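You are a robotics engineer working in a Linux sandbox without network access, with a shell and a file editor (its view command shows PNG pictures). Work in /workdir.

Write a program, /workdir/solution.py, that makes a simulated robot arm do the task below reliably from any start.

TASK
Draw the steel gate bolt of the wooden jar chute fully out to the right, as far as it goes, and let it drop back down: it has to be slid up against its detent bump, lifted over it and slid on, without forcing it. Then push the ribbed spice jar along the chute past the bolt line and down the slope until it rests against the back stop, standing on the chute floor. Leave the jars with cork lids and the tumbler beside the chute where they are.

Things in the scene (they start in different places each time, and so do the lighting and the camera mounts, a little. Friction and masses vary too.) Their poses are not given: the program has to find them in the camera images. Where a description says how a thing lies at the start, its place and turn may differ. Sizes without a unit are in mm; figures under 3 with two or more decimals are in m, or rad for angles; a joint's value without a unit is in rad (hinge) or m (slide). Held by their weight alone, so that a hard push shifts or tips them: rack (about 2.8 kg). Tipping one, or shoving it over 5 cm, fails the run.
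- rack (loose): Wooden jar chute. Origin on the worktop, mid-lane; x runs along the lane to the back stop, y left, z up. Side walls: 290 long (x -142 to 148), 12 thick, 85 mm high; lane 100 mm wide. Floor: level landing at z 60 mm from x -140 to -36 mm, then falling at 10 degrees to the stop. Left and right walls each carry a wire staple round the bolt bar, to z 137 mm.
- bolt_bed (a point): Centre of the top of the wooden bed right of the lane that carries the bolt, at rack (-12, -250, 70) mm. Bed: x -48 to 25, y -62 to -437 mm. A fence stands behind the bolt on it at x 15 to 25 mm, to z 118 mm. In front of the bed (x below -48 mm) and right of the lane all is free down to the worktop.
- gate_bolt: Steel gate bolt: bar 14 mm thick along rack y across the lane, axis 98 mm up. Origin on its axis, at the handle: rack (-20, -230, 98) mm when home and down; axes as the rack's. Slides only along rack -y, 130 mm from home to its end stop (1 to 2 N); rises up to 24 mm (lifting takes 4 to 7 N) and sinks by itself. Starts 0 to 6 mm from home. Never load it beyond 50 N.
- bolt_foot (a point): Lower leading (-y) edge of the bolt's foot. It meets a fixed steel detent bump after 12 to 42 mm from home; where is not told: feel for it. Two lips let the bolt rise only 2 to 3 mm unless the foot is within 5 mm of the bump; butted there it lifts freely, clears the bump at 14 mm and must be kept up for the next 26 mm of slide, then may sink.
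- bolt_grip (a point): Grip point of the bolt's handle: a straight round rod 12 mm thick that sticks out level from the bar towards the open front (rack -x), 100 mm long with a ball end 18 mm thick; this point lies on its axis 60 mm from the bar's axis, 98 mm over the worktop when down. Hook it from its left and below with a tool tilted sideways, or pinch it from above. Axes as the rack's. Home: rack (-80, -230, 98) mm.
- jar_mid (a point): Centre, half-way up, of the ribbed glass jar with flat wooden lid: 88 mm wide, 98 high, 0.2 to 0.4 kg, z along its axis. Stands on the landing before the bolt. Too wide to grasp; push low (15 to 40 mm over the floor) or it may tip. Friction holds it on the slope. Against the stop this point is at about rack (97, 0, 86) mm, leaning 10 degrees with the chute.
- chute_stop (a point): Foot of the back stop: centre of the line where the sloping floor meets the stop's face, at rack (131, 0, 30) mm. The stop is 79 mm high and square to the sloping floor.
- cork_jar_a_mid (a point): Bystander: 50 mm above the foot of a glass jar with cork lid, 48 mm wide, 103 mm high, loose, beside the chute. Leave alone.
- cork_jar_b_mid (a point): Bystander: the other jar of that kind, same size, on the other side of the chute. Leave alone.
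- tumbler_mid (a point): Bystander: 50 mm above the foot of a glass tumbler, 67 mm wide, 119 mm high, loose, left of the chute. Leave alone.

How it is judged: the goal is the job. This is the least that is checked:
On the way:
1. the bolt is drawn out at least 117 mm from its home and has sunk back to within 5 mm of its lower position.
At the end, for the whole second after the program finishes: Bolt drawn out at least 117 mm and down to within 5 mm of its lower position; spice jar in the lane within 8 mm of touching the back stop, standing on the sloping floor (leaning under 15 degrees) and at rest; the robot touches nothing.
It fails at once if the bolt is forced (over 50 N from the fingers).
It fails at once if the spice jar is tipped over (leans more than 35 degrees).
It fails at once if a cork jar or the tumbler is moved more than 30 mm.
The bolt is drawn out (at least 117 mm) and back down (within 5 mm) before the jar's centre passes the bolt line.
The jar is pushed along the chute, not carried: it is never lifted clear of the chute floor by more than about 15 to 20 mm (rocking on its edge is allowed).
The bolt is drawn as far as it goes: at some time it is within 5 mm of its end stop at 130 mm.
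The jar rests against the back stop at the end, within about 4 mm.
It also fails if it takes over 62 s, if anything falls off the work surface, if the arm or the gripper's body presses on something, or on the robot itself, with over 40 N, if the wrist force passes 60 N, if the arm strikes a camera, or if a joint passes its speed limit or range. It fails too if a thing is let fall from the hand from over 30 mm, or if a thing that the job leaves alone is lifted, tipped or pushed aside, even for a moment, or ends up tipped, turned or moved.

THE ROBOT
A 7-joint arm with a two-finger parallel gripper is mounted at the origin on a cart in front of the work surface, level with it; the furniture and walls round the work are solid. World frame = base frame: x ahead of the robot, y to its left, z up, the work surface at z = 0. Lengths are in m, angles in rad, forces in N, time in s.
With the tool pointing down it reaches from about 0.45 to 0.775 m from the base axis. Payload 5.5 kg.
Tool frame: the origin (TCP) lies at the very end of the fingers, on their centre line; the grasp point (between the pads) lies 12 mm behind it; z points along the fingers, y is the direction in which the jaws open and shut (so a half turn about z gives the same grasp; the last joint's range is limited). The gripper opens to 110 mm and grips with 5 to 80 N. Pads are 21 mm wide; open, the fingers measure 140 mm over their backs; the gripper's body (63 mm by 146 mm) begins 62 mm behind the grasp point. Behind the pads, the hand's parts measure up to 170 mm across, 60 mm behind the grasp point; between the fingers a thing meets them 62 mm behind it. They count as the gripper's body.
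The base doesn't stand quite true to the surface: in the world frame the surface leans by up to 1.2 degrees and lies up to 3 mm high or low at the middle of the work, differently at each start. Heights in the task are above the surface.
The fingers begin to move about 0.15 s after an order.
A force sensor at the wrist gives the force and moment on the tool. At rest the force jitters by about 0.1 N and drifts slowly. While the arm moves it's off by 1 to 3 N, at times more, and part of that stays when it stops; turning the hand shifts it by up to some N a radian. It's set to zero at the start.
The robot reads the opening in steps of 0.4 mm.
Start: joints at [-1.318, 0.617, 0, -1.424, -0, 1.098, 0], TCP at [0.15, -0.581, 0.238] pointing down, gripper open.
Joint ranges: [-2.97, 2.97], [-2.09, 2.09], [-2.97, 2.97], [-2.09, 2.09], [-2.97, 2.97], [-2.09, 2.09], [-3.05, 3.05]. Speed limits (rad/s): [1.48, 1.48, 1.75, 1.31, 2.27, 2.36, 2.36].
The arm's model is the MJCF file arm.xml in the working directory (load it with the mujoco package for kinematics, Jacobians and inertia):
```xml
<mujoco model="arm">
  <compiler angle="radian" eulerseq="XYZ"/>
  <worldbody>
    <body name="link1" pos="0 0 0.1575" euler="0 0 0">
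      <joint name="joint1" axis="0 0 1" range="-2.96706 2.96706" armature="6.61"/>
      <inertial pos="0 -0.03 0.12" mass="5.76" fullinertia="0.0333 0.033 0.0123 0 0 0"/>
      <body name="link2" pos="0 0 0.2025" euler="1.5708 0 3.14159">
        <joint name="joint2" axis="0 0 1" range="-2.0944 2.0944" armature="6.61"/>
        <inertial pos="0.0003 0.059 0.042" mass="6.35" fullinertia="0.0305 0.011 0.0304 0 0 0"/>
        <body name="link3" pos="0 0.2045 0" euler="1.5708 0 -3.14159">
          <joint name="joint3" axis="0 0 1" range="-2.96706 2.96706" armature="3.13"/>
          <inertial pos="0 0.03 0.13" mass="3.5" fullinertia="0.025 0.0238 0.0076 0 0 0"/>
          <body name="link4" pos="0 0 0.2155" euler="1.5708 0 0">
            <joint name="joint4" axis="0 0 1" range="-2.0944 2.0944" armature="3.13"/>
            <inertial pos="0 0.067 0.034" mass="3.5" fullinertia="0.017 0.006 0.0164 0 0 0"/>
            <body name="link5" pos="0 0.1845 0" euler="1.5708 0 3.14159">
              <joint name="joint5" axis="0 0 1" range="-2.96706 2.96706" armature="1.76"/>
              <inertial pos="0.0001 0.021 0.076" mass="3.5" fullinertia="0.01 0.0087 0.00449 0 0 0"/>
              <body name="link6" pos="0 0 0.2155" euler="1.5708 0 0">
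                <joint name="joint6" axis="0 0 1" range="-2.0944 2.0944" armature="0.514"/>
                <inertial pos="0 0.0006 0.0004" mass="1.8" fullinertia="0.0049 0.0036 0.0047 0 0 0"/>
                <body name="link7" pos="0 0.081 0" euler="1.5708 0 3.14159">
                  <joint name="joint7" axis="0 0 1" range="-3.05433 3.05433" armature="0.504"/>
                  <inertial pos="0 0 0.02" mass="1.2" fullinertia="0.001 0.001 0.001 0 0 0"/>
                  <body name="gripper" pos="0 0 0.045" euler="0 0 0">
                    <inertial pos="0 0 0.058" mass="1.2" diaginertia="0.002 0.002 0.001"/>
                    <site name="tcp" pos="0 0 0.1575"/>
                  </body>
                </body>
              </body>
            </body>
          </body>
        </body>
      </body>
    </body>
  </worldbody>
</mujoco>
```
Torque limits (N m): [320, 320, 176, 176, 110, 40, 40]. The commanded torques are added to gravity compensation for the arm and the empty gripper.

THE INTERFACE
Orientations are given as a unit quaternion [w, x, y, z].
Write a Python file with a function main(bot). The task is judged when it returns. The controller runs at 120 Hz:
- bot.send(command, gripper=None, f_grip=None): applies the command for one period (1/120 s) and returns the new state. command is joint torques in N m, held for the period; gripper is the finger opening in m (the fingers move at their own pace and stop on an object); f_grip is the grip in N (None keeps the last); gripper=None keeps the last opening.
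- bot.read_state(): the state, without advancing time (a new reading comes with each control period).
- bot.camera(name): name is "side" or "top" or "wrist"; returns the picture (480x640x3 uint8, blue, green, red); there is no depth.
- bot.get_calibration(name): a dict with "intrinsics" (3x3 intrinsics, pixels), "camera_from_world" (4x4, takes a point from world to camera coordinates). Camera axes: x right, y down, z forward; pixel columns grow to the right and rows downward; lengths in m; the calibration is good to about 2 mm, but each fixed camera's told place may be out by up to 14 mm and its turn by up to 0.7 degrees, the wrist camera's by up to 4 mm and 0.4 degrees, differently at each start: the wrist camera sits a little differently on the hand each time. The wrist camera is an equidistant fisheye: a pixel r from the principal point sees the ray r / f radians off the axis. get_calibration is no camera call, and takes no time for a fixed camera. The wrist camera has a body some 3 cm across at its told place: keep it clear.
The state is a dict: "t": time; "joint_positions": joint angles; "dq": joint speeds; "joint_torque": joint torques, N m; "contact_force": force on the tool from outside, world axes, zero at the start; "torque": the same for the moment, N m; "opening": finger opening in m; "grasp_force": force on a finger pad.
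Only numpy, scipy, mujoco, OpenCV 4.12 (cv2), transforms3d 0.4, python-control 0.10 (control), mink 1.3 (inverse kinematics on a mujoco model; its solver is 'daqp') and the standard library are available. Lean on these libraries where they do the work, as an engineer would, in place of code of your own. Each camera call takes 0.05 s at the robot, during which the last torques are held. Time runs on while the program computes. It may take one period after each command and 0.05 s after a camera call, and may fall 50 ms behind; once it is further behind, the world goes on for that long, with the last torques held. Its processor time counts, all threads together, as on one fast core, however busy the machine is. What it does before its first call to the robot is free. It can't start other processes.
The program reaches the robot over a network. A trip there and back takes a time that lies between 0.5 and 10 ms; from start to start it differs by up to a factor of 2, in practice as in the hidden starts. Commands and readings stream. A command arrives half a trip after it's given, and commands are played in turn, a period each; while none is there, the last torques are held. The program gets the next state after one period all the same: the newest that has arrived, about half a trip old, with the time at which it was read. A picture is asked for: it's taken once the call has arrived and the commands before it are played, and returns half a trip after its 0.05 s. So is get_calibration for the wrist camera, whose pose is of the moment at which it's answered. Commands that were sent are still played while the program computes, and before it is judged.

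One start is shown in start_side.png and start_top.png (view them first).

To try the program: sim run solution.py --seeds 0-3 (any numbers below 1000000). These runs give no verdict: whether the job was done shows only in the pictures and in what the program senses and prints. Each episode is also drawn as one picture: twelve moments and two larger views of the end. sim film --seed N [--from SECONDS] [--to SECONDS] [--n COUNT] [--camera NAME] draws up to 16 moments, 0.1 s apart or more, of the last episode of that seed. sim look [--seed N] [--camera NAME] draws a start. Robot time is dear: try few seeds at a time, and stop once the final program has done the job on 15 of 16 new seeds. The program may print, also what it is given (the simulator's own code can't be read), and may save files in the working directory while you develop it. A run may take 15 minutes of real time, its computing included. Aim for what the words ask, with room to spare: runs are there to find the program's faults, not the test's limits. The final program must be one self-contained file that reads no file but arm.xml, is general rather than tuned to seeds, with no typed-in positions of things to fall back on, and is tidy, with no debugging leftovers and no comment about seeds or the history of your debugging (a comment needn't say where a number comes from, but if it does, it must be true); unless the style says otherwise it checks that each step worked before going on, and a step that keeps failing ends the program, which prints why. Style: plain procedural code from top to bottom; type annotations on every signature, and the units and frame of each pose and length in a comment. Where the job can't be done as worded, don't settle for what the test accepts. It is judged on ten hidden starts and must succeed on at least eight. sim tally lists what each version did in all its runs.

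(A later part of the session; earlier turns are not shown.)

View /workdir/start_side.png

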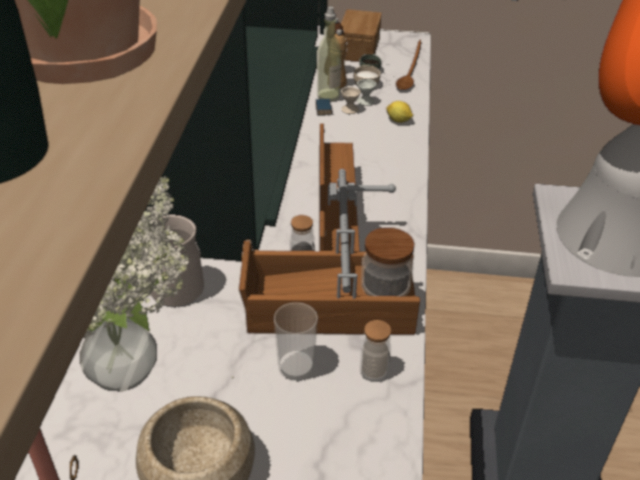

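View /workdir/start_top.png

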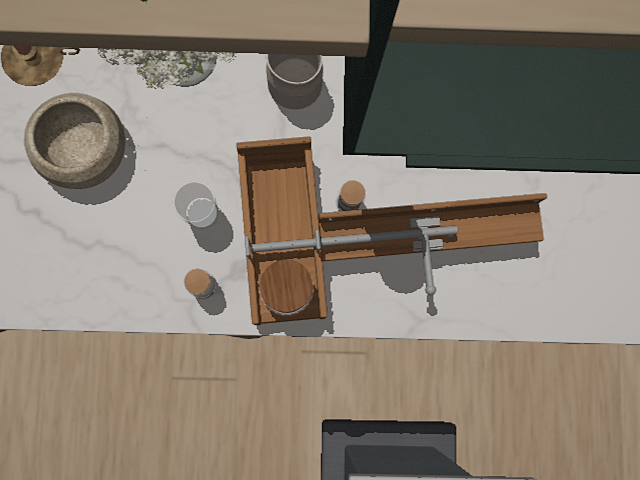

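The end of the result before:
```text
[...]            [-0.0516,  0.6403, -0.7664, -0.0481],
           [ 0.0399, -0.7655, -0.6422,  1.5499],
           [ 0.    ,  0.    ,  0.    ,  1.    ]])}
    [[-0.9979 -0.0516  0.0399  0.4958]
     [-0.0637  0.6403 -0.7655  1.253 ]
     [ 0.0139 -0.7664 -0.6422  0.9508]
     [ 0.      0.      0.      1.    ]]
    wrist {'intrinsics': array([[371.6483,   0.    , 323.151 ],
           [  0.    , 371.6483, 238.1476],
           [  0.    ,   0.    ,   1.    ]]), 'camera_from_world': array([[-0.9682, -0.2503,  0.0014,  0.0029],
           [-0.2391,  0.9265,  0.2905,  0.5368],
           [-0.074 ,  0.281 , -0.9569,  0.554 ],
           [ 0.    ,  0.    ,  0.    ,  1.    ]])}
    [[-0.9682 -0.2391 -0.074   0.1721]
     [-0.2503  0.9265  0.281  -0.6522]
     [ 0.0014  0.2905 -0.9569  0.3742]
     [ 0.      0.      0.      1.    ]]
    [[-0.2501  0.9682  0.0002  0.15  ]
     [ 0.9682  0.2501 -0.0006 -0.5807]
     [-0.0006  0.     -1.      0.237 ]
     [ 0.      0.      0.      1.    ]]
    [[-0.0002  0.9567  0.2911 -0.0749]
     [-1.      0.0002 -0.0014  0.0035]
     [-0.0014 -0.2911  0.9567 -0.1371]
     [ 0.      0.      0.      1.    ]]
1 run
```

```bash
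cd /workdir; cat > t.py <<'E'
import pickle,numpy as np,cv2
np.set_printoptions(precision=3,suppress=True)
d=pickle.load(open('data/p0.pkl','rb'))
def ray(n,u,v):
    c=d[n][1];T=np.linalg.inv(c['camera_from_world']);return T[:3,3],T[:3,:3]@np.linalg.solve(c['intrinsics'],[u,v,1])
def at(n,u,v,z):
    o,r=ray(n,u,v);return o+r*(z-o[2])/r[2]
print('cab',at('top',344,142,0),at('top',410,153,0),at('top',639,150,0))
print('edge',at('top',300,331,0)); print('ball',at('top',441,263,.098),at('side',363,178,.098))
o,a=ray('top',0,37);_,b=ray('top',360,31);n=np.cross(a,b)
for uv in [(0,420),(210,0)]:
    p,r=ray('side',*uv);print('shelf',p+r*((o-p)@n)/(r@n))
print('lemon',at('side',390,107,.02),'bottle',at('side',303,92,0),'box',at('side',345,55,0))
im=cv2.resize(d['top'][0][110:340,210:570],None,fx=4,fy=4,interpolation=cv2.INTER_CUBIC);cv2.imwrite('m.png',im)
E
python t.py
```

View /workdir/m.png

```text
cab [0.693 0.198 0.   ] [0.671 0.085 0.   ] [ 0.669 -0.309  0.   ]
edge [0.371 0.279 0.   ]
ball [0.476 0.053 0.098] [0.48  0.031 0.098]
shelf [0.672 1.021 0.627]
shelf [0.696 0.301 0.555]
lemon [ 0.419 -0.385  0.02 ] bottle [ 0.639 -0.477  0.   ] box [ 0.54  -0.695  0.   ]
```

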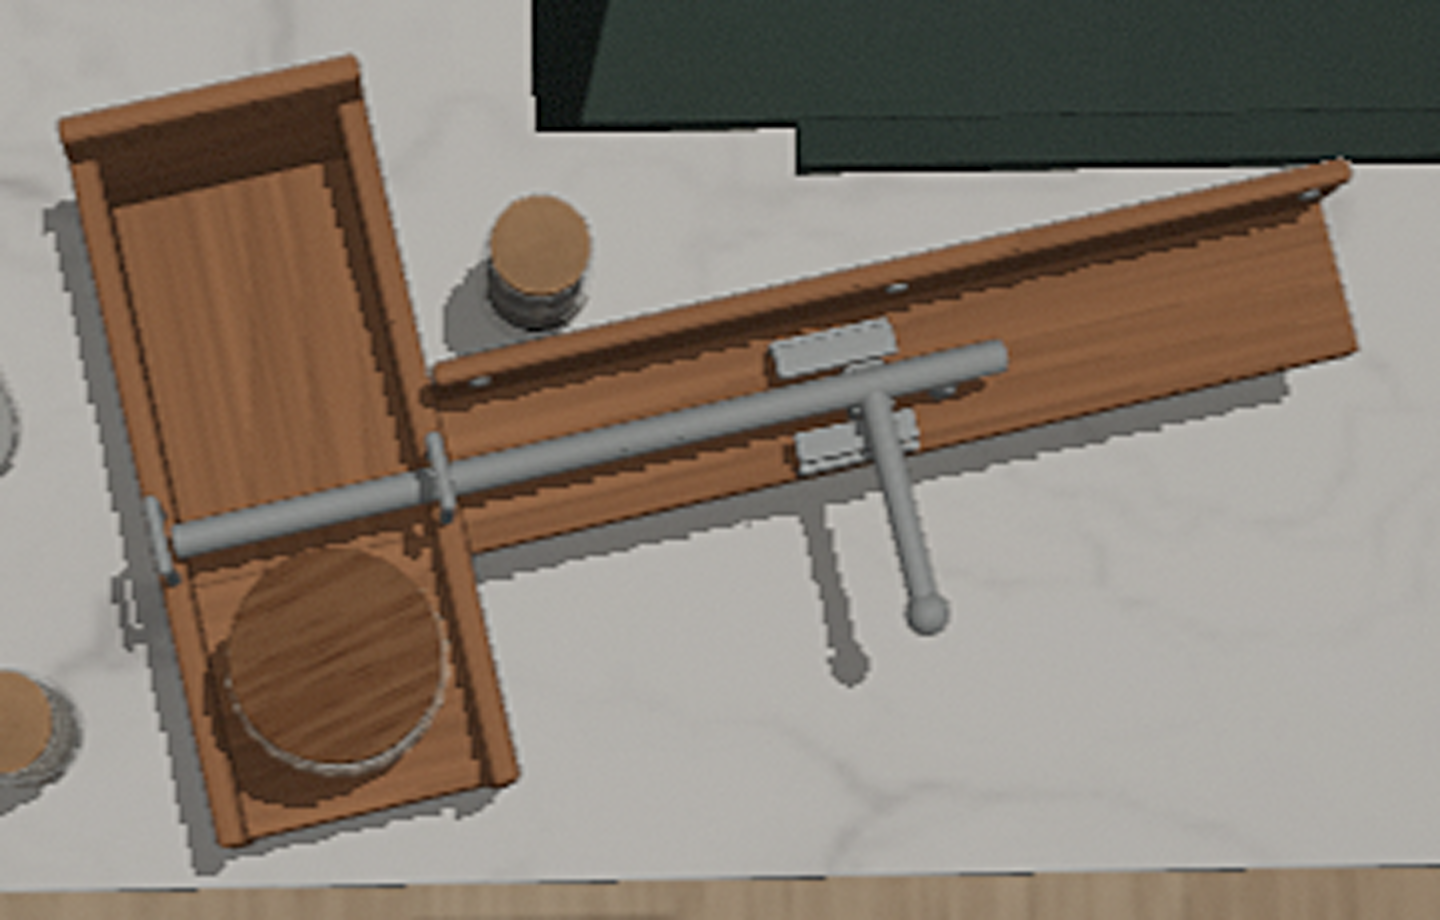

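```bash
cd /workdir; cat > lib.py <<'E'
from dataclasses import dataclass, field
from typing import Any, Callable

import cv2
import mink
import mujoco
import numpy as np
from scipy.spatial.transform import Rotation

DT = 1 / 120
BANDWIDTH = 22.0

@dataclass
class Arm:
    bot: Any
    model: mujoco.MjModel
    data: mujoco.MjData
    reference: mink.Configuration
    tasks: list
    state: dict
    target: np.ndarray
    speed: np.ndarray = field(default_factory=lambda: np.zeros(7))
    integral: np.ndarray = field(default_factory=lambda: np.zeros(7))
    force: np.ndarray = field(default_factory=lambda: np.zeros(3))
LOG=[]
def make_pose(rotation, position):
    pose = np.eye(4); pose[:3, :3] = rotation; pose[:3, 3] = position
    return pose
def transform(pose, points):
    return np.asarray(points) @ pose[:3, :3].T + pose[:3, 3]
def tool_pose(arm):
    site = arm.data.site("tcp")
    return make_pose(site.xmat.reshape(3, 3), site.xpos)
def connect(bot):
    model = mujoco.MjModel.from_xml_path("arm.xml")
    data = mujoco.MjData(model)
    reference = mink.Configuration(model)
    tool = mink.FrameTask("tcp", "site", position_cost=1.0, orientation_cost=0.5)
    elbow = mink.PostureTask(model, cost=[0, 0, 0.01, 0, 0, 0, 0], gain=0.05)
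    elbow.set_target(np.zeros(7))
    state = bot.read_state()
    reference.update(state["joint_positions"])
    data.qpos[:] = state["joint_positions"]; mujoco.mj_forward(model, data)
    return Arm(bot, model, data, reference, [tool, elbow], state, reference.get_transform_frame_to_world("tcp", "site").as_matrix())
def step(arm, target, opening=None, grip=None):
    arm.target = target
    arm.tasks[0].set_target(mink.SE3.from_matrix(target))
    angles = arm.reference.q
    speed = mink.solve_ik(arm.reference, arm.tasks, DT, "daqp", damping=1e-6)
    arm.reference.integrate_inplace(speed, DT)
    error = angles - arm.state["joint_positions"]
    arm.integral += error * DT
    accel = (speed - arm.speed) / DT + BANDWIDTH**2 * (error + 3.0*arm.integral) + 1.6 * BANDWIDTH * (arm.speed - arm.state["dq"])
    arm.speed = speed
    torque = np.zeros(7)
    mujoco.mj_mulM(arm.model, arm.data, torque, accel)
    arm.state = arm.bot.send(torque, gripper=opening, f_grip=grip)
    arm.data.qpos[:] = arm.state["joint_positions"]
    mujoco.mj_forward(arm.model, arm.data)
    arm.force += 0.4 * (arm.state["contact_force"] - arm.force)
    s=arm.state
    LOG.append(np.r_[s['t'],target[:3,3],tool_pose(arm)[:3,3],s['contact_force'],s['opening'],s['grasp_force'],torque,error,s['joint_positions'],s['dq'],s['torque']])
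def hold(arm, seconds):
    for _ in range(round(seconds / DT)):
        step(arm, arm.target)
def move(arm, goal, seconds):
    start = arm.target
    turn = Rotation.from_matrix(goal[:3, :3] @ start[:3, :3].T).as_rotvec()
    for u in np.linspace(0, 1, round(seconds / DT) + 1)[1:]:
        s = u**3 * (10 - 15 * u + 6 * u * u)
        step(arm, make_pose(Rotation.from_rotvec(s * turn).as_matrix() @ start[:3, :3], (1 - s) * start[:3, 3] + s * goal[:3, 3]))
def swing(arm, goal, seconds):
    start = arm.target
    turn = Rotation.from_matrix(goal[:3, :3] @ start[:3, :3].T).as_rotvec()
    a,b=[np.array([np.hypot(p[0,3],p[1,3]),np.arctan2(p[1,3],p[0,3]),p[2,3]]) for p in (start,goal)]
    for u in np.linspace(0, 1, round(seconds / DT) + 1)[1:]:
        s = u**3 * (10 - 15 * u + 6 * u * u)
        r,h,z=a+s*(b-a)
        step(arm, make_pose(Rotation.from_rotvec(s * turn).as_matrix() @ start[:3, :3], [r*np.cos(h),r*np.sin(h),z]))
def project(points, intrinsics, fisheye):
    if fisheye:
        radius = np.hypot(points[..., 0], points[..., 1]) + 1e-12
        scale = np.arctan2(radius, points[..., 2]) / radius
    else:
        scale = 1 / points[..., 2]
    return points[..., :2] * scale[..., None] * np.diag(intrinsics)[:2] + intrinsics[:2, 2]
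def woodiness(image):
    blue, _, red = cv2.split(image.astype(np.float32))
    return (red - blue) / (red + blue + 10)
def coarse(image, cal):
    cell=0.005
    xs,ys=np.arange(0.15,1.0,cell),np.arange(-0.5,0.8,cell)
    grid=np.stack([*np.meshgrid(xs,ys,indexing='ij'),np.full((len(xs),len(ys)),0.08)],-1)
    px=project(transform(cal['camera_from_world'],grid),cal['intrinsics'],False).astype(np.float32)
    plan=cv2.remap(np.clip(woodiness(image),0,0.4),px,None,cv2.INTER_LINEAR)
    plan=cv2.copyMakeBorder(plan,95,95,95,95,cv2.BORDER_CONSTANT)
    o=np.arange(-95,96)*cell
    X,Y=np.meshgrid(o,o,indexing='ij')
    best=(-1,)
    for yaw in np.radians(np.arange(-44,45,2)):
        x=np.cos(yaw)*X+np.sin(yaw)*Y;y=-np.sin(yaw)*X+np.cos(yaw)*Y
        inside=(((x>-.142)&(x<.155)&(abs(y)<.062))|((x>-.048)&(x<.025)&(y<0)&(y>-.437))).astype(np.float32)
        ring=cv2.dilate(inside,np.ones((9,9)))-inside
        sc=cv2.matchTemplate(plan,inside/inside.sum()-ring/ring.sum(),cv2.TM_CCORR)
        _,v,_,(j,i)=cv2.minMaxLoc(sc)
        if v>best[0]:best=(v,xs[i],ys[j],yaw)
    print('coarse',np.round(best,3))
    return make_pose(Rotation.from_euler('z',best[3]).as_matrix(),[best[1],best[2],0])
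DOWN=np.diag([-1.,1,-1])
def down(position,pitch=0.,yaw=0.,roll=0.):
    return make_pose(Rotation.from_euler('xyz',[roll,pitch,yaw],degrees=True).as_matrix()@DOWN,position)
E
for s in $(seq 7 30); do sim look --seed $s --camera top >/dev/null; done
cat > t.py <<'E'
from lib import *
import pickle,time
d=pickle.load(open('data/p0.pkl','rb'))
ims=[]
for i in [1,2,3,4,5,6]+list(range(9,33)):
    t=time.process_time();im=cv2.imread(f'pics/look_{i}.png');T=coarse(im,d['top'][1]);g=transform(T,[-.08,-.23,0]);print(round(time.process_time()-t,2),g.round(3),np.hypot(*g[:2]).round(3),np.hypot(*transform(T,[-.08,-.36,0])[:2]).round(3),np.hypot(*transform(T,[-.16,0,0])[:2]).round(3))
    ims.append(cv2.resize(im,(320,240),interpolation=cv2.INTER_AREA))
cv2.imwrite('m.png',np.vstack([np.hstack(ims[i:i+6]) for i in range(0,30,6)]))
E
python t.py | paste - -
```

View /workdir/m.png

```text
coarse [0.254 0.54  0.305 0.209]	0.23 [0.51  0.063 0.   ] 0.513 0.54 0.47
coarse [ 0.241  0.525  0.29  -0.035]	0.18 [0.437 0.063 0.   ] 0.442 0.438 0.47
coarse [0.241 0.525 0.27  0.105]	0.18 [0.469 0.033 0.   ] 0.471 0.493 0.445
coarse [ 0.244  0.51   0.3   -0.035]	0.18 [0.422 0.073 0.   ] 0.428 0.421 0.465
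coarse [0.263 0.525 0.3   0.035]	0.18 [0.453 0.067 0.   ] 0.458 0.462 0.469
coarse [0.187 0.535 0.305 0.   ]	0.2 [0.455 0.075 0.   ] 0.461 0.458 0.483
coarse [0.248 0.54  0.33  0.   ]	0.16 [0.46 0.1  0.  ] 0.471 0.461 0.503
coarse [0.263 0.51  0.3   0.175]	0.16 [0.471 0.06  0.   ] 0.475 0.498 0.445
coarse [0.26 0.52 0.29 0.14]	0.16 [0.473 0.051 0.   ] 0.476 0.497 0.45
coarse [ 0.2    0.525  0.325 -0.035]	0.17 [0.437 0.098 0.   ] 0.448 0.434 0.493
coarse [ 0.248  0.495  0.305 -0.07 ]	0.17 [0.399 0.081 0.   ] 0.407 0.393 0.461
coarse [ 0.247  0.52   0.34  -0.035]	0.16 [0.432 0.113 0.   ] 0.447 0.428 0.499
coarse [0.201 0.555 0.275 0.035]	0.17 [0.483 0.042 0.   ] 0.485 0.495 0.478
coarse [0.243 0.515 0.285 0.175]	0.19 [0.476 0.045 0.   ] 0.478 0.506 0.44
coarse [ 0.188  0.51   0.285 -0.035]	0.19 [0.422 0.058 0.   ] 0.426 0.424 0.455
coarse [0.251 0.53  0.27  0.035]	0.17 [0.458 0.037 0.   ] 0.46 0.472 0.455
coarse [0.185 0.545 0.285 0.035]	0.19 [0.473 0.052 0.   ] 0.476 0.484 0.476
coarse [ 0.25   0.525  0.29  -0.035]	0.18 [0.437 0.063 0.   ] 0.442 0.438 0.47
coarse [ 0.239  0.52   0.295 -0.035]	0.23 [0.432 0.068 0.   ] 0.437 0.432 0.469
coarse [0.226 0.52  0.315 0.105]	0.28 [0.464 0.078 0.   ] 0.471 0.481 0.468
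coarse [ 0.212  0.51   0.305 -0.07 ]	0.14 [0.414 0.081 0.   ] 0.422 0.408 0.472
coarse [0.258 0.505 0.28  0.105]	0.29 [0.449 0.043 0.   ] 0.452 0.471 0.435
coarse [ 0.255  0.54   0.305 -0.07 ]	0.21 [0.444 0.081 0.   ] 0.452 0.438 0.495
coarse [0.244 0.53  0.285 0.07 ]	0.21 [0.466 0.05  0.   ] 0.469 0.482 0.461
coarse [0.179 0.525 0.275 0.   ]	0.19 [0.445 0.045 0.   ] 0.447 0.453 0.457
coarse [0.216 0.52  0.265 0.14 ]	0.19 [0.473 0.026 0.   ] 0.474 0.501 0.435
coarse [0.262 0.535 0.33  0.   ]	0.17 [0.455 0.1   0.   ] 0.466 0.456 0.5
coarse [ 0.24   0.54   0.32  -0.035]	0.17 [0.452 0.093 0.   ] 0.461 0.449 0.5
coarse [0.253 0.5   0.305 0.   ]	0.2 [0.42  0.075 0.   ] 0.427 0.424 0.457
coarse [0.227 0.53  0.275 0.07 ]	0.16 [0.466 0.04  0.   ] 0.468 0.484 0.455
```

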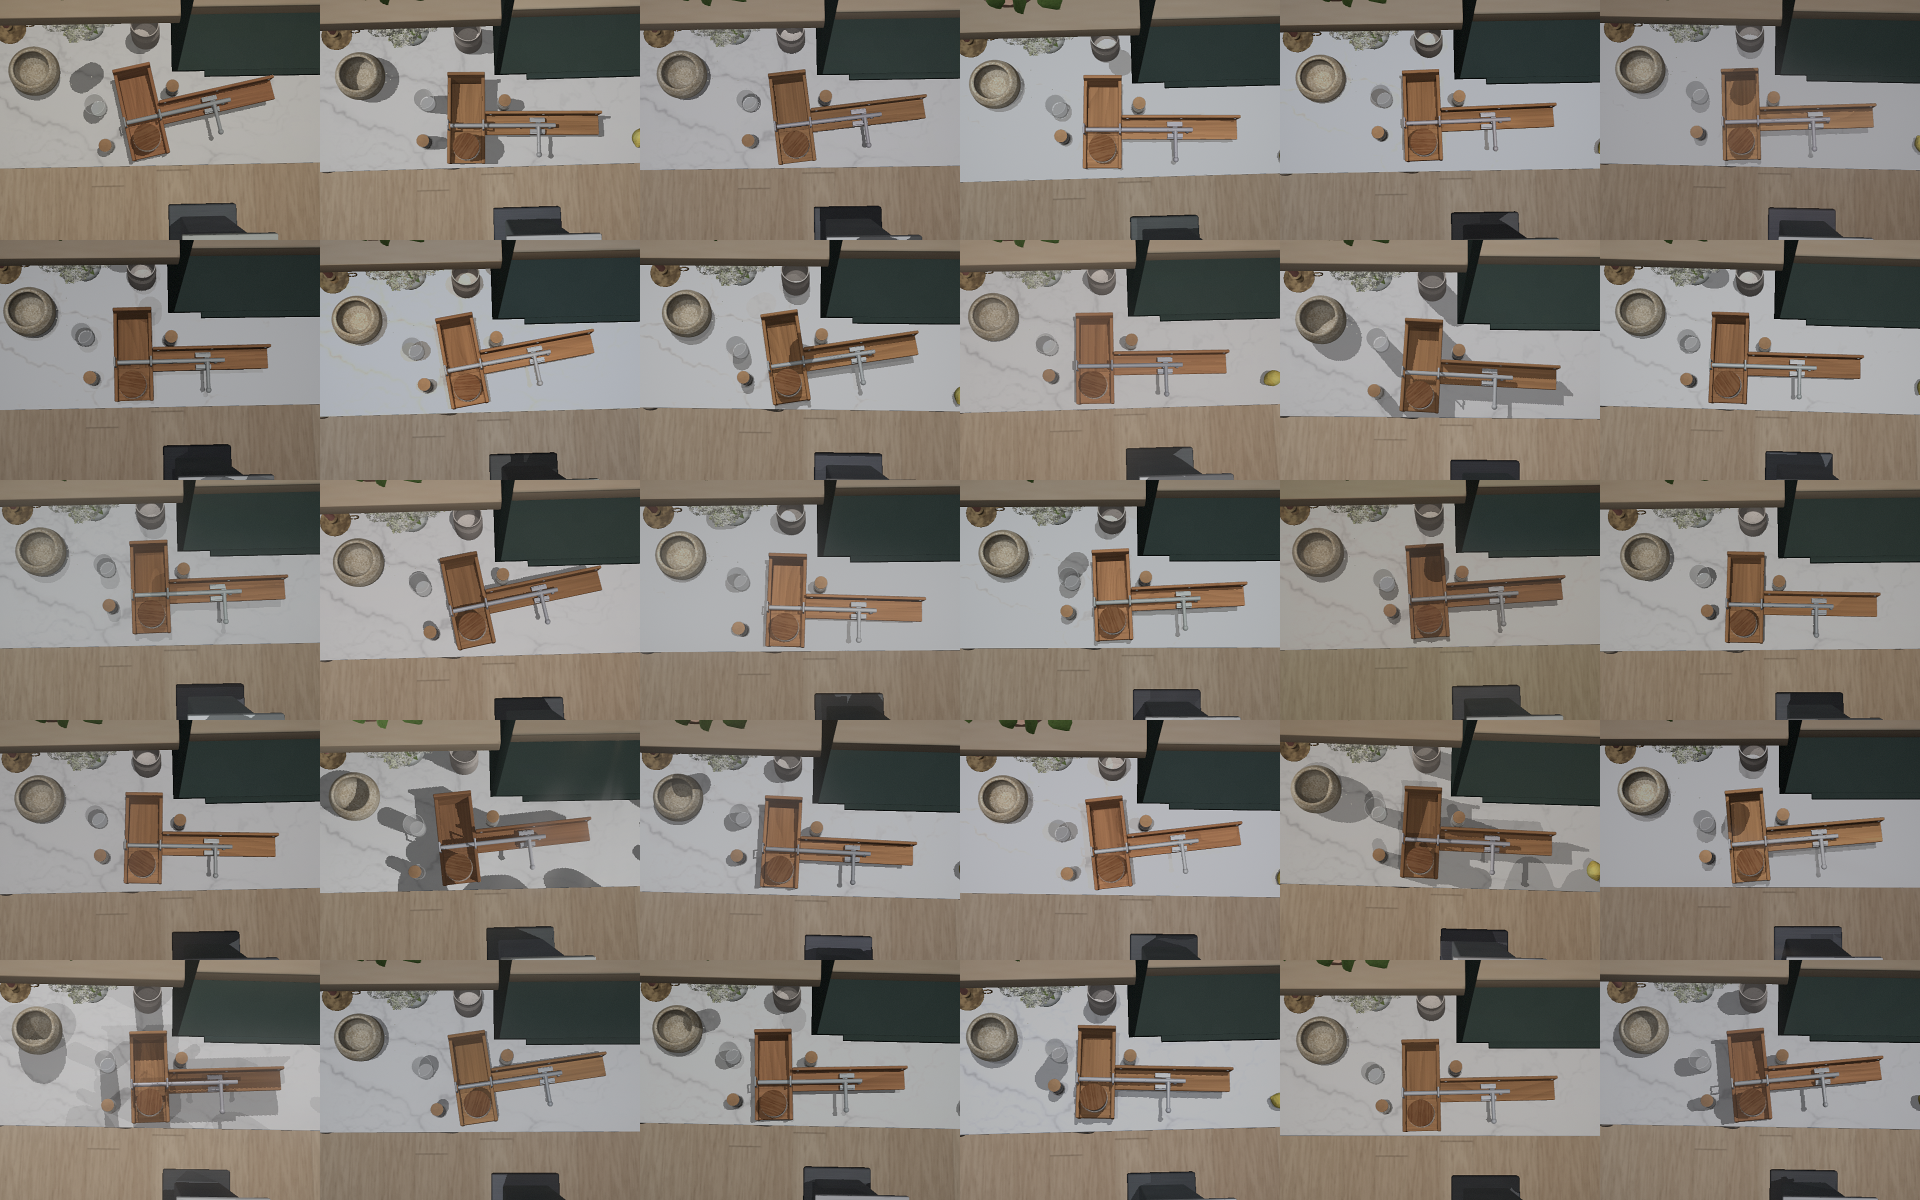

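```bash
cd /workdir; cat lib.py > probe1.py; cat >> probe1.py <<'E'
import pickle,time
def main(bot):
    arm=connect(bot)
    d={n:(bot.camera(n),bot.get_calibration(n)) for n in ['top','side']}
    R=coarse(*d['top']);d['R']=R;d['v']=[]
    hold(arm,.3)
    views=[down([-.04,-.28,.23],roll=20),down([-.04,-.2,.23]),down([-.04,-.15,.24],yaw=-70),down([-.02,-.08,.24]),down([-.02,-.02,.24],yaw=80),down([-.02,.03,.23],roll=-20),down([-.07,-.25,.13],pitch=5)]
    for i,v in enumerate(views):
        (move if i else swing)(arm,R@v,2. if i else 2.6);hold(arm,.3)
        d['v'].append((bot.camera('wrist'),bot.get_calibration('wrist'),tool_pose(arm)))
        if i==5:
            step(arm,arm.target,0.,20);hold(arm,1.5);d['closed']=(bot.camera('wrist'),bot.camera('side'),tool_pose(arm));step(arm,arm.target,.05)
            move(arm,R@views[1],1.5)
    d['log']=np.array(LOG)
    pickle.dump(d,open('data/p1_%d.pkl'%(R[0,3]*1000),'wb'))
E
sim run probe1.py --seeds 1; ls data pics | grep -v look
```

```text
seed 1: ran (21.97 s, 0.08 s of it while the program computed)
  peaks (forces smoothed over 0.04 s; joint_speed as a share of its limit): {'wrist_N': 1.74, 'joint_speed': 0.71}
  printed:
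    coarse [0.254 0.54  0.305 0.209]
seed 1 drawn, picture: /workdir/pics/film_2_1.png
1 run
data:
p0.pkl
p1_540.pkl

pics:
film_2_1.png
```

```bash
cd /workdir; python -c "import matplotlib" ; cat > t.py <<'E'
import pickle,numpy as np,cv2
np.set_printoptions(precision=2,suppress=True,linewidth=200)
d=pickle.load(open('data/p1_540.pkl','rb'))
im=[v[0] for v in d['v']]+list(d['closed'][:2])
cv2.imwrite('m.png',np.vstack([np.hstack(im[i:i+3]) for i in (0,3,6)]))
L=d['log']
for r in L[::25]: print(r[0].round(2),(r[4:7]-r[1:4])*1e3,r[7:10],r[10:12]*[1e3,1],r[12:19])
for v in d['v']: print((np.linalg.inv(v[2])@np.linalg.inv(v[1]['camera_from_world']))[:3,2:].T.ravel()*1e3)
E
python t.py
```

View /workdir/m.png

View /workdir/pics/film_2_1.png

```text
0.19 [ 0.   -0.01  0.  ] [ 0.05  0.01 -0.01] [110.64   0.  ] [ 0.55  0.12 -0.28 -0.3  -0.09 -0.03 -0.02]
0.4 [-0.   -0.01  0.  ] [0.02 0.1  0.03] [110.64   0.  ] [ 0.14  0.7  -0.01  0.14 -0.11  0.02 -0.02]
0.61 [-0.07 -0.02  0.02] [-0.74  0.23 -0.45] [110.64   0.  ] [ 5.27  0.74  1.12  0.05  0.13  0.11 -0.11]
0.82 [-0.11 -0.07  0.  ] [-1.51  0.04 -0.51] [110.64   0.  ] [ 8.91 -0.12  1.59 -0.    0.74  0.14 -0.23]
1.02 [-0.11 -0.08  0.  ] [-2.28 -1.04 -0.07] [110.64   0.  ] [11.19  0.08  1.67  0.16  0.76  0.17 -0.24]
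1.23 [ 0.  -0.1  0. ] [-1.24 -0.37  0.13] [110.64   0.  ] [11.27 -0.81  1.6  -0.46  0.96  0.21 -0.26]
1.44 [ 0.01 -0.11 -0.02] [ 3.76  0.48 -1.68] [110.64   0.  ] [ 8.92 -1.3   1.18 -0.69  0.77  0.16 -0.23]
1.65 [ 0.1  -0.03 -0.01] [-0.93  2.24 -0.85] [110.64   0.  ] [ 5.99 -1.95  0.58 -1.17  0.33  0.11 -0.2 ]
1.86 [ 0.12  0.04 -0.  ] [1.18 1.36 5.17] [110.64   0.  ] [ 1.76 -1.59 -0.27 -1.12  0.08  0.05 -0.13]
2.07 [0.05 0.12 0.01] [ 1.26  1.79 -0.01] [110.64   0.  ] [-1.39 -1.97 -0.64 -1.17 -0.16  0.01 -0.05]
2.28 [-0.07  0.14 -0.02] [3.62 2.57 1.69] [110.64   0.  ] [-4.4  -1.21 -1.27 -0.13 -0.54  0.01  0.04]
2.48 [-0.11  0.14  0.02] [ 1.97  2.43 -0.54] [110.64   0.  ] [-8.16  0.29 -1.83  0.28 -0.52 -0.    0.17]
2.69 [-0.09  0.07  0.  ] [0.3  1.41 0.96] [110.64   0.  ] [-8.34  0.85 -1.38  0.69 -0.61 -0.01  0.16]
2.9 [-0.06  0.    0.02] [-0.11  1.85  0.03] [110.64   0.  ] [-5.86  0.86 -0.98  0.23 -0.55  0.02  0.15]
3.11 [-0.03 -0.06 -0.03] [0.28 0.73 0.09] [110.64   0.  ] [ 0.17  0.42  0.21 -0.16  0.04  0.03 -0.01]
3.32 [-0.   -0.04  0.02] [ 0.18  0.71 -0.02] [110.64   0.  ] [ 0.2  -0.26  0.18  0.02 -0.05 -0.04  0.03]
3.58 [-0.   -0.04 -0.  ] [ 0.18  0.71 -0.37] [110.64   0.  ] [ 1.82 -0.97 -0.38 -0.59 -0.36 -0.07  0.18]
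3.79 [ 0.03 -0.01  0.03] [ 0.87  0.63 -0.04] [110.64   0.  ] [ 3.6  -1.38  0.66 -0.88 -0.84 -0.17  0.29]
4.0 [-0.01  0.    0.01] [-0.05  0.86 -0.62] [110.64   0.  ] [ 4.09 -0.69  0.33 -1.09 -1.05 -0.11  0.44]
4.21 [0.01 0.03 0.03] [ 0.87 -0.12  0.08] [110.64   0.  ] [ 4.43 -1.    0.02 -0.3  -1.11 -0.1   0.43]
4.42 [0.   0.04 0.02] [0.67 0.34 0.77] [110.64   0.  ] [ 1.41  0.83 -0.03  0.35 -0.75  0.04  0.34]
4.62 [ 0.02 -0.03  0.01] [1.59 0.78 0.31] [110.64   0.  ] [-0.34  1.69 -0.18  0.6  -0.1   0.11  0.04]
4.83 [-0.01  0.01  0.02] [0.18 1.38 0.17] [110.64   0.  ] [-1.77  0.81 -0.37  0.32  0.44  0.08 -0.16]
5.04 [0.01 0.02 0.02] [-0.26  1.61  0.23] [110.64   0.  ] [-3.58  0.14 -1.09  0.13  0.87  0.06 -0.28]
5.25 [-0.   -0.01 -0.02] [ 0.18  1.5  -0.42] [110.64   0.  ] [-2.46  0.52 -0.33 -0.38  0.71  0.03 -0.29]
5.46 [ 0.03 -0.04  0.03] [ 0.24  0.85 -0.14] [110.64   0.  ] [ 0.42 -0.57 -0.13 -0.14  0.01 -0.03  0.  ]
5.67 [-0.    0.01  0.  ] [-0.08  0.94  0.19] [110.64   0.  ] [-0.31  0.44 -0.17 -0.1  -0.1   0.02 -0.07]
5.92 [-0.   -0.03 -0.02] [-0.07  1.04 -0.3 ] [110.64   0.  ] [ 0.35 -0.53  0.01  0.01 -0.01  0.03  0.53]
6.13 [ 0.03 -0.02  0.  ] [ 0.77  1.03 -0.38] [110.64   0.  ] [ 1.67 -0.79  0.63 -0.13  0.05  0.03  1.08]
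6.34 [0.05 0.01 0.05] [-0.55  0.61 -0.6 ] [110.64   0.  ] [ 1.24 -0.37 -0.2   0.44 -0.02 -0.01  1.25]
6.55 [0.01 0.03 0.02] [-0.04  1.92  0.83] [110.64   0.  ] [ 0.52 -0.16 -0.22  0.07  0.06  0.03  0.99]
6.76 [ 0.01  0.01 -0.02] [0.82 0.46 0.58] [110.64   0.  ] [ 0.23 -0.58 -0.18 -0.15 -0.09  0.06  0.61]
6.97 [-0.01  0.   -0.01] [-1.15  1.03  0.98] [110.64   0.  ] [0.28 0.32 0.29 0.36 0.02 0.04 0.1 ]
7.18 [-0.01  0.05  0.01] [-0.59  1.04 -0.3 ] [110.64   0.  ] [-1.27  0.15  0.01 -0.36 -0.14  0.04 -0.4 ]
7.38 [-0.01 -0.03 -0.  ] [-0.5   0.12  0.2 ] [110.64   0.  ] [-1.86 -0.   -0.46 -0.32  0.07 -0.06 -0.7 ]
7.59 [-0.01  0.04  0.02] [ 0.06  0.2  -0.19] [110.64   0.  ] [-0.6  -0.59  0.13  0.26  0.02 -0.   -0.64]
7.8 [ 0.03 -0.01  0.  ] [0.34 0.02 0.48] [110.64   0.  ] [ 0.07  0.34  0.04 -0.33 -0.03 -0.01 -0.04]
8.01 [ 0.   -0.02 -0.01] [0.33 0.33 0.28] [110.64   0.  ] [-0.43 -0.11 -0.04 -0.13 -0.02  0.03 -0.01]
8.28 [0.01 0.01 0.02] [0.07 0.11 0.25] [110.64   0.  ] [ 1.   -0.46  0.35  0.25  0.08 -0.02 -0.44]
8.48 [-0.01 -0.03 -0.02] [ 0.57  0.5  -0.7 ] [110.64   0.  ] [ 1.12  0.13  0.24  0.4   0.2   0.03 -0.89]
8.69 [-0.    0.01 -0.01] [ 0.13 -0.36 -0.95] [110.64   0.  ] [ 1.36  0.57  0.21  0.71  0.02 -0.03 -1.05]
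8.9 [-0.01 -0.03  0.01] [-0.54 -0.72 -1.42] [110.64   0.  ] [ 1.19  0.9   0.18  0.62  0.09 -0.01 -0.92]
9.11 [-0.01 -0.01 -0.04] [ 0.02 -0.08 -0.16] [110.64   0.  ] [ 0.7  -0.2   0.13  0.43 -0.11  0.03 -0.51]
9.32 [ 0.01 -0.   -0.  ] [ 0.6   0.66 -0.63] [110.64   0.  ] [ 0.05 -0.02 -0.26  0.04  0.14 -0.01 -0.11]
9.52 [ 0.01  0.   -0.01] [-0.54  1.09 -0.68] [110.64   0.  ] [-0.85 -0.68 -0.21 -0.41  0.12  0.01  0.37]
9.73 [0.01 0.05 0.03] [0.69 1.11 0.28] [110.64   0.  ] [-1.42 -1.53 -0.07 -0.4   0.07 -0.01  0.67]
9.94 [-0.03  0.04 -0.04] [ 0.04  1.1  -0.88] [110.64   0.  ] [-1.49 -2.99 -0.37 -0.06 -0.03 -0.03  0.59]
10.15 [-0.02 -0.   -0.01] [0.3  1.11 0.28] [110.64   0.  ] [-0.45 -0.13 -0.21 -0.19 -0.14 -0.02  0.03]
10.36 [-0.   -0.05 -0.01] [ 0.33  0.78 -0.07] [110.64   0.  ] [ 0.1  -0.66  0.31  0.11  0.1  -0.01  0.02]
10.62 [-0.03  0.01 -0.01] [ 0.68  0.87 -0.32] [110.64   0.  ] [ 0.48  0.12  0.21  0.11  0.12 -0.05 -0.51]
10.82 [-0.01 -0.02  0.  ] [-0.26  1.58  0.29] [110.64   0.  ] [ 1.45 -0.08 -0.08  0.19  0.1   0.01 -1.03]
11.03 [ 0.01 -0.05 -0.  ] [-0.56  0.12  0.84] [110.64   0.  ] [ 1.73  0.09 -0.21  0.47  0.08  0.05 -1.21]
11.24 [0.02 0.01 0.01] [0.17 2.3  0.7 ] [110.64   0.  ] [ 0.96  0.95 -0.26  0.22 -0.03  0.04 -1.03]
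11.45 [ 0.01  0.01 -0.02] [ 0.    0.41 -0.62] [110.64   0.  ] [-0.06 -0.07 -0.23  0.41 -0.04 -0.02 -0.63]
11.66 [-0.    0.02  0.02] [-1.07  0.27 -0.22] [110.64   0.  ] [-0.48 -0.11 -0.21  0.02  0.    0.07 -0.14]
11.87 [-0.03  0.04 -0.03] [-1.41  1.52  1.03] [110.64   0.  ] [-1.38 -0.92 -0.3   0.42 -0.03 -0.02  0.32]
12.08 [-0.01  0.01  0.  ] [ 0.12  1.82 -1.12] [110.64   0.  ] [-1.64 -0.04 -0.26 -0.24 -0.22 -0.02  0.69]
12.28 [ 0.   -0.02 -0.01] [-0.63  1.22 -0.3 ] [110.64   0.  ] [-0.62 -0.44 -0.3   0.04 -0.05 -0.04  0.66]
12.49 [-0.   -0.01 -0.  ] [-0.54  0.96  0.24] [110.64   0.  ] [ 0.19  0.01 -0.08 -0.52  0.09 -0.    0.04]
12.7 [ 0.03 -0.    0.01] [-0.76  1.42  0.37] [110.64   0.  ] [ 0.84  0.05 -0.14 -0.44 -0.06  0.04  0.05]
12.96 [-0.01  0.05 -0.  ] [-0.41  1.25  0.29] [110.64   0.  ] [ 1.18 -0.41  0.35 -0.62 -0.46 -0.02  0.64]
13.17 [ 0.01 -0.08  0.01] [-0.28  1.34  0.88] [110.64   0.  ] [ 4.97  0.1   0.87 -0.71 -1.11 -0.12  1.45]
13.38 [-0.01  0.01  0.03] [-0.25  1.85  0.32] [110.64   0.  ] [ 3.64  0.94  0.27  0.41 -1.41  0.04  1.72]
13.58 [ 0.01  0.01 -0.  ] [-1.64  0.62  0.11] [110.64   0.  ] [ 3.46  3.41  0.37  1.1  -0.92  0.35  1.49]
13.79 [0.01 0.02 0.  ] [0.17 0.56 0.17] [110.64   0.  ] [0.3  4.15 0.14 1.92 0.   0.51 0.73]
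14.0 [0.04 0.04 0.01] [-0.25  0.62  0.08] [110.64   0.  ] [-1.75  3.21 -0.22  1.34  0.87  0.34 -0.09]
14.21 [ 0.03  0.02 -0.01] [-0.08  0.73  1.11] [110.64   0.  ] [-1.56 -0.84 -0.17 -0.24  0.75  0.04 -0.61]
14.42 [ 0.01 -0.04 -0.01] [-0.19  1.3  -0.77] [110.64   0.  ] [-1.71 -3.28 -0.09 -1.33  0.28 -0.24 -0.85]
14.62 [-0.02  0.01  0.02] [0.34 1.69 0.  ] [110.64   0.  ] [-1.07 -3.14  0.17 -1.4   0.04 -0.28 -0.78]
14.83 [ 0.01 -0.    0.03] [ 0.36  1.03 -0.16] [110.64   0.  ] [-0.2   0.39 -0.13 -0.72 -0.06 -0.03 -0.12]
15.04 [-0.02 -0.04  0.  ] [ 0.17  1.23 -0.03] [110.64   0.  ] [-0.01 -1.33  0.1   0.22  0.11 -0.03  0.04]
15.31 [-0.02 -0.01 -0.01] [ 0.43  0.84 -0.27] [110.64   0.  ] [ 0.88  0.38  0.54 -0.47  0.14 -0.01 -0.06]
15.52 [ 0.02 -0.02 -0.01] [ 0.27  1.23 -0.19] [61.69  0.  ] [-0.26  0.16 -0.04 -0.36 -0.12  0.07  0.02]
15.72 [0.02 0.   0.02] [ 0.33  0.9  -0.25] [1.99 0.  ] [-0.19 -1.14  0.01 -0.03 -0.13  0.01 -0.03]
15.93 [ 0.02 -0.01  0.01] [ 0.09  0.99 -0.06] [0.4 0. ] [ 0.5  -0.34  0.24  0.06  0.1  -0.02  0.04]
16.14 [-0.02  0.04 -0.01] [ 0.01  1.16 -0.1 ] [0.4 0. ] [-0.04  0.07 -0.21  0.13  0.05  0.05  0.02]
16.35 [-0.02 -0.   -0.  ] [-0.16  1.03 -0.26] [0.4 0. ] [-0.51  0.6  -0.2  -0.14  0.09 -0.01 -0.  ]
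16.56 [-0.    0.01  0.02] [ 0.29  0.84 -0.41] [0.4 0. ] [-0.21 -0.71 -0.1   0.17  0.24  0.07  0.01]
16.87 [-0.24  0.54  0.1 ] [ 0.07  1.69 -0.42] [0.4 0. ] [-3.7  -0.9  -1.21 -1.06 -0.05 -0.01 -0.15]
17.08 [ 0.08 -0.04 -0.01] [-0.41  2.8  -0.77] [29.45  0.  ] [-11.63  -9.09  -1.67  -5.14   0.78  -0.57  -0.55]
17.28 [ 0.05 -0.04  0.03] [ 0.47  1.65 -1.03] [49.75  0.  ] [-13.34  -5.6   -1.7   -3.28   1.34  -0.46  -0.93]
17.49 [ 0.1  -0.16  0.05] [ 0.84  1.06 -0.39] [50.15  0.  ] [-7.9   0.97 -0.26  0.87  1.48  0.05 -0.97]
17.7 [ 0.04 -0.14  0.02] [ 1.22  2.62 -0.82] [50.15  0.  ] [ 1.49  5.02  1.1   3.09  0.61  0.41 -0.26]
17.91 [-0.01 -0.08 -0.01] [ 0.81 -0.09 -0.79] [50.15  0.  ] [10.79  3.41  2.25  2.17 -1.15  0.19  0.6 ]
18.12 [-0.05  0.02 -0.01] [ 1.07 -0.27  0.57] [50.15  0.  ] [11.27  1.94  1.88  0.39 -1.39  0.06  0.83]
18.32 [-0.04  0.1   0.02] [0.28 0.95 0.09] [50.15  0.  ] [0.3  0.31 0.13 0.01 0.07 0.01 0.01]
18.53 [-0.02  0.07  0.03] [-0.05  1.12  0.94] [50.15  0.  ] [-1.09  1.83 -0.06 -0.44  0.02 -0.12 -0.03]
18.74 [0.01 0.06 0.04] [-0.19  0.71  0.78] [50.15  0.  ] [-1.73  2.32 -0.22 -1.06 -0.22 -0.11 -0.07]
18.95 [-0.02  0.03  0.01] [ 0.6   1.33 -0.08] [50.15  0.  ] [-1.26  2.29 -0.37 -0.73 -0.01 -0.09 -0.08]
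19.16 [-0.01  0.03  0.  ] [-0.78 -0.25 -0.24] [50.15  0.  ] [ 0.45  2.17  0.09 -0.46 -0.12 -0.08 -0.04]
19.37 [-0.02 -0.02 -0.03] [ 0.26 -0.02 -0.02] [50.15  0.  ] [-0.21  0.23  0.01  0.25 -0.06 -0.05 -0.03]
19.58 [-0.02 -0.02 -0.04] [ 0.38  1.01 -0.21] [50.15  0.  ] [-0.47 -1.31  0.24  0.06  0.07  0.02  0.08]
19.78 [-0.    0.01 -0.01] [ 1.21 -0.36  0.31] [50.15  0.  ] [ 0.78 -1.5   0.07  0.49  0.06  0.07  0.02]
19.99 [ 0.01  0.01 -0.01] [-0.11  0.83 -0.42] [50.15  0.  ] [ 0.83 -1.44  0.08  0.26 -0.    0.15  0.07]
20.2 [ 0.02 -0.01 -0.  ] [0.22 1.47 0.23] [50.15  0.  ] [ 0.58 -0.64  0.09  0.06 -0.    0.11  0.02]
20.41 [-0.01  0.    0.  ] [ 0.25  0.91 -0.15] [50.15  0.  ] [ 0.12 -0.18  0.05  0.06  0.04 -0.01 -0.  ]
20.62 [-0.02  0.04 -0.01] [ 0.17  0.78 -0.14] [50.15  0.  ] [ 0.08  0.45  0.04 -0.09  0.04  0.01 -0.01]
[ 291.21   -1.19  956.66  -74.88    3.54 -137.08]
[ 291.39   -1.59  956.6   -74.82    3.48 -137.03]
[ 291.     -1.27  956.72  -74.86    3.53 -137.15]
[ 291.15   -1.42  956.68  -74.85    3.62 -137.09]
[ 291.04   -1.31  956.71  -74.96    3.54 -137.1 ]
[ 291.17   -1.57  956.67  -74.81    3.65 -137.05]
[ 290.92   -1.26  956.75  -74.93    3.53 -137.2 ]
```

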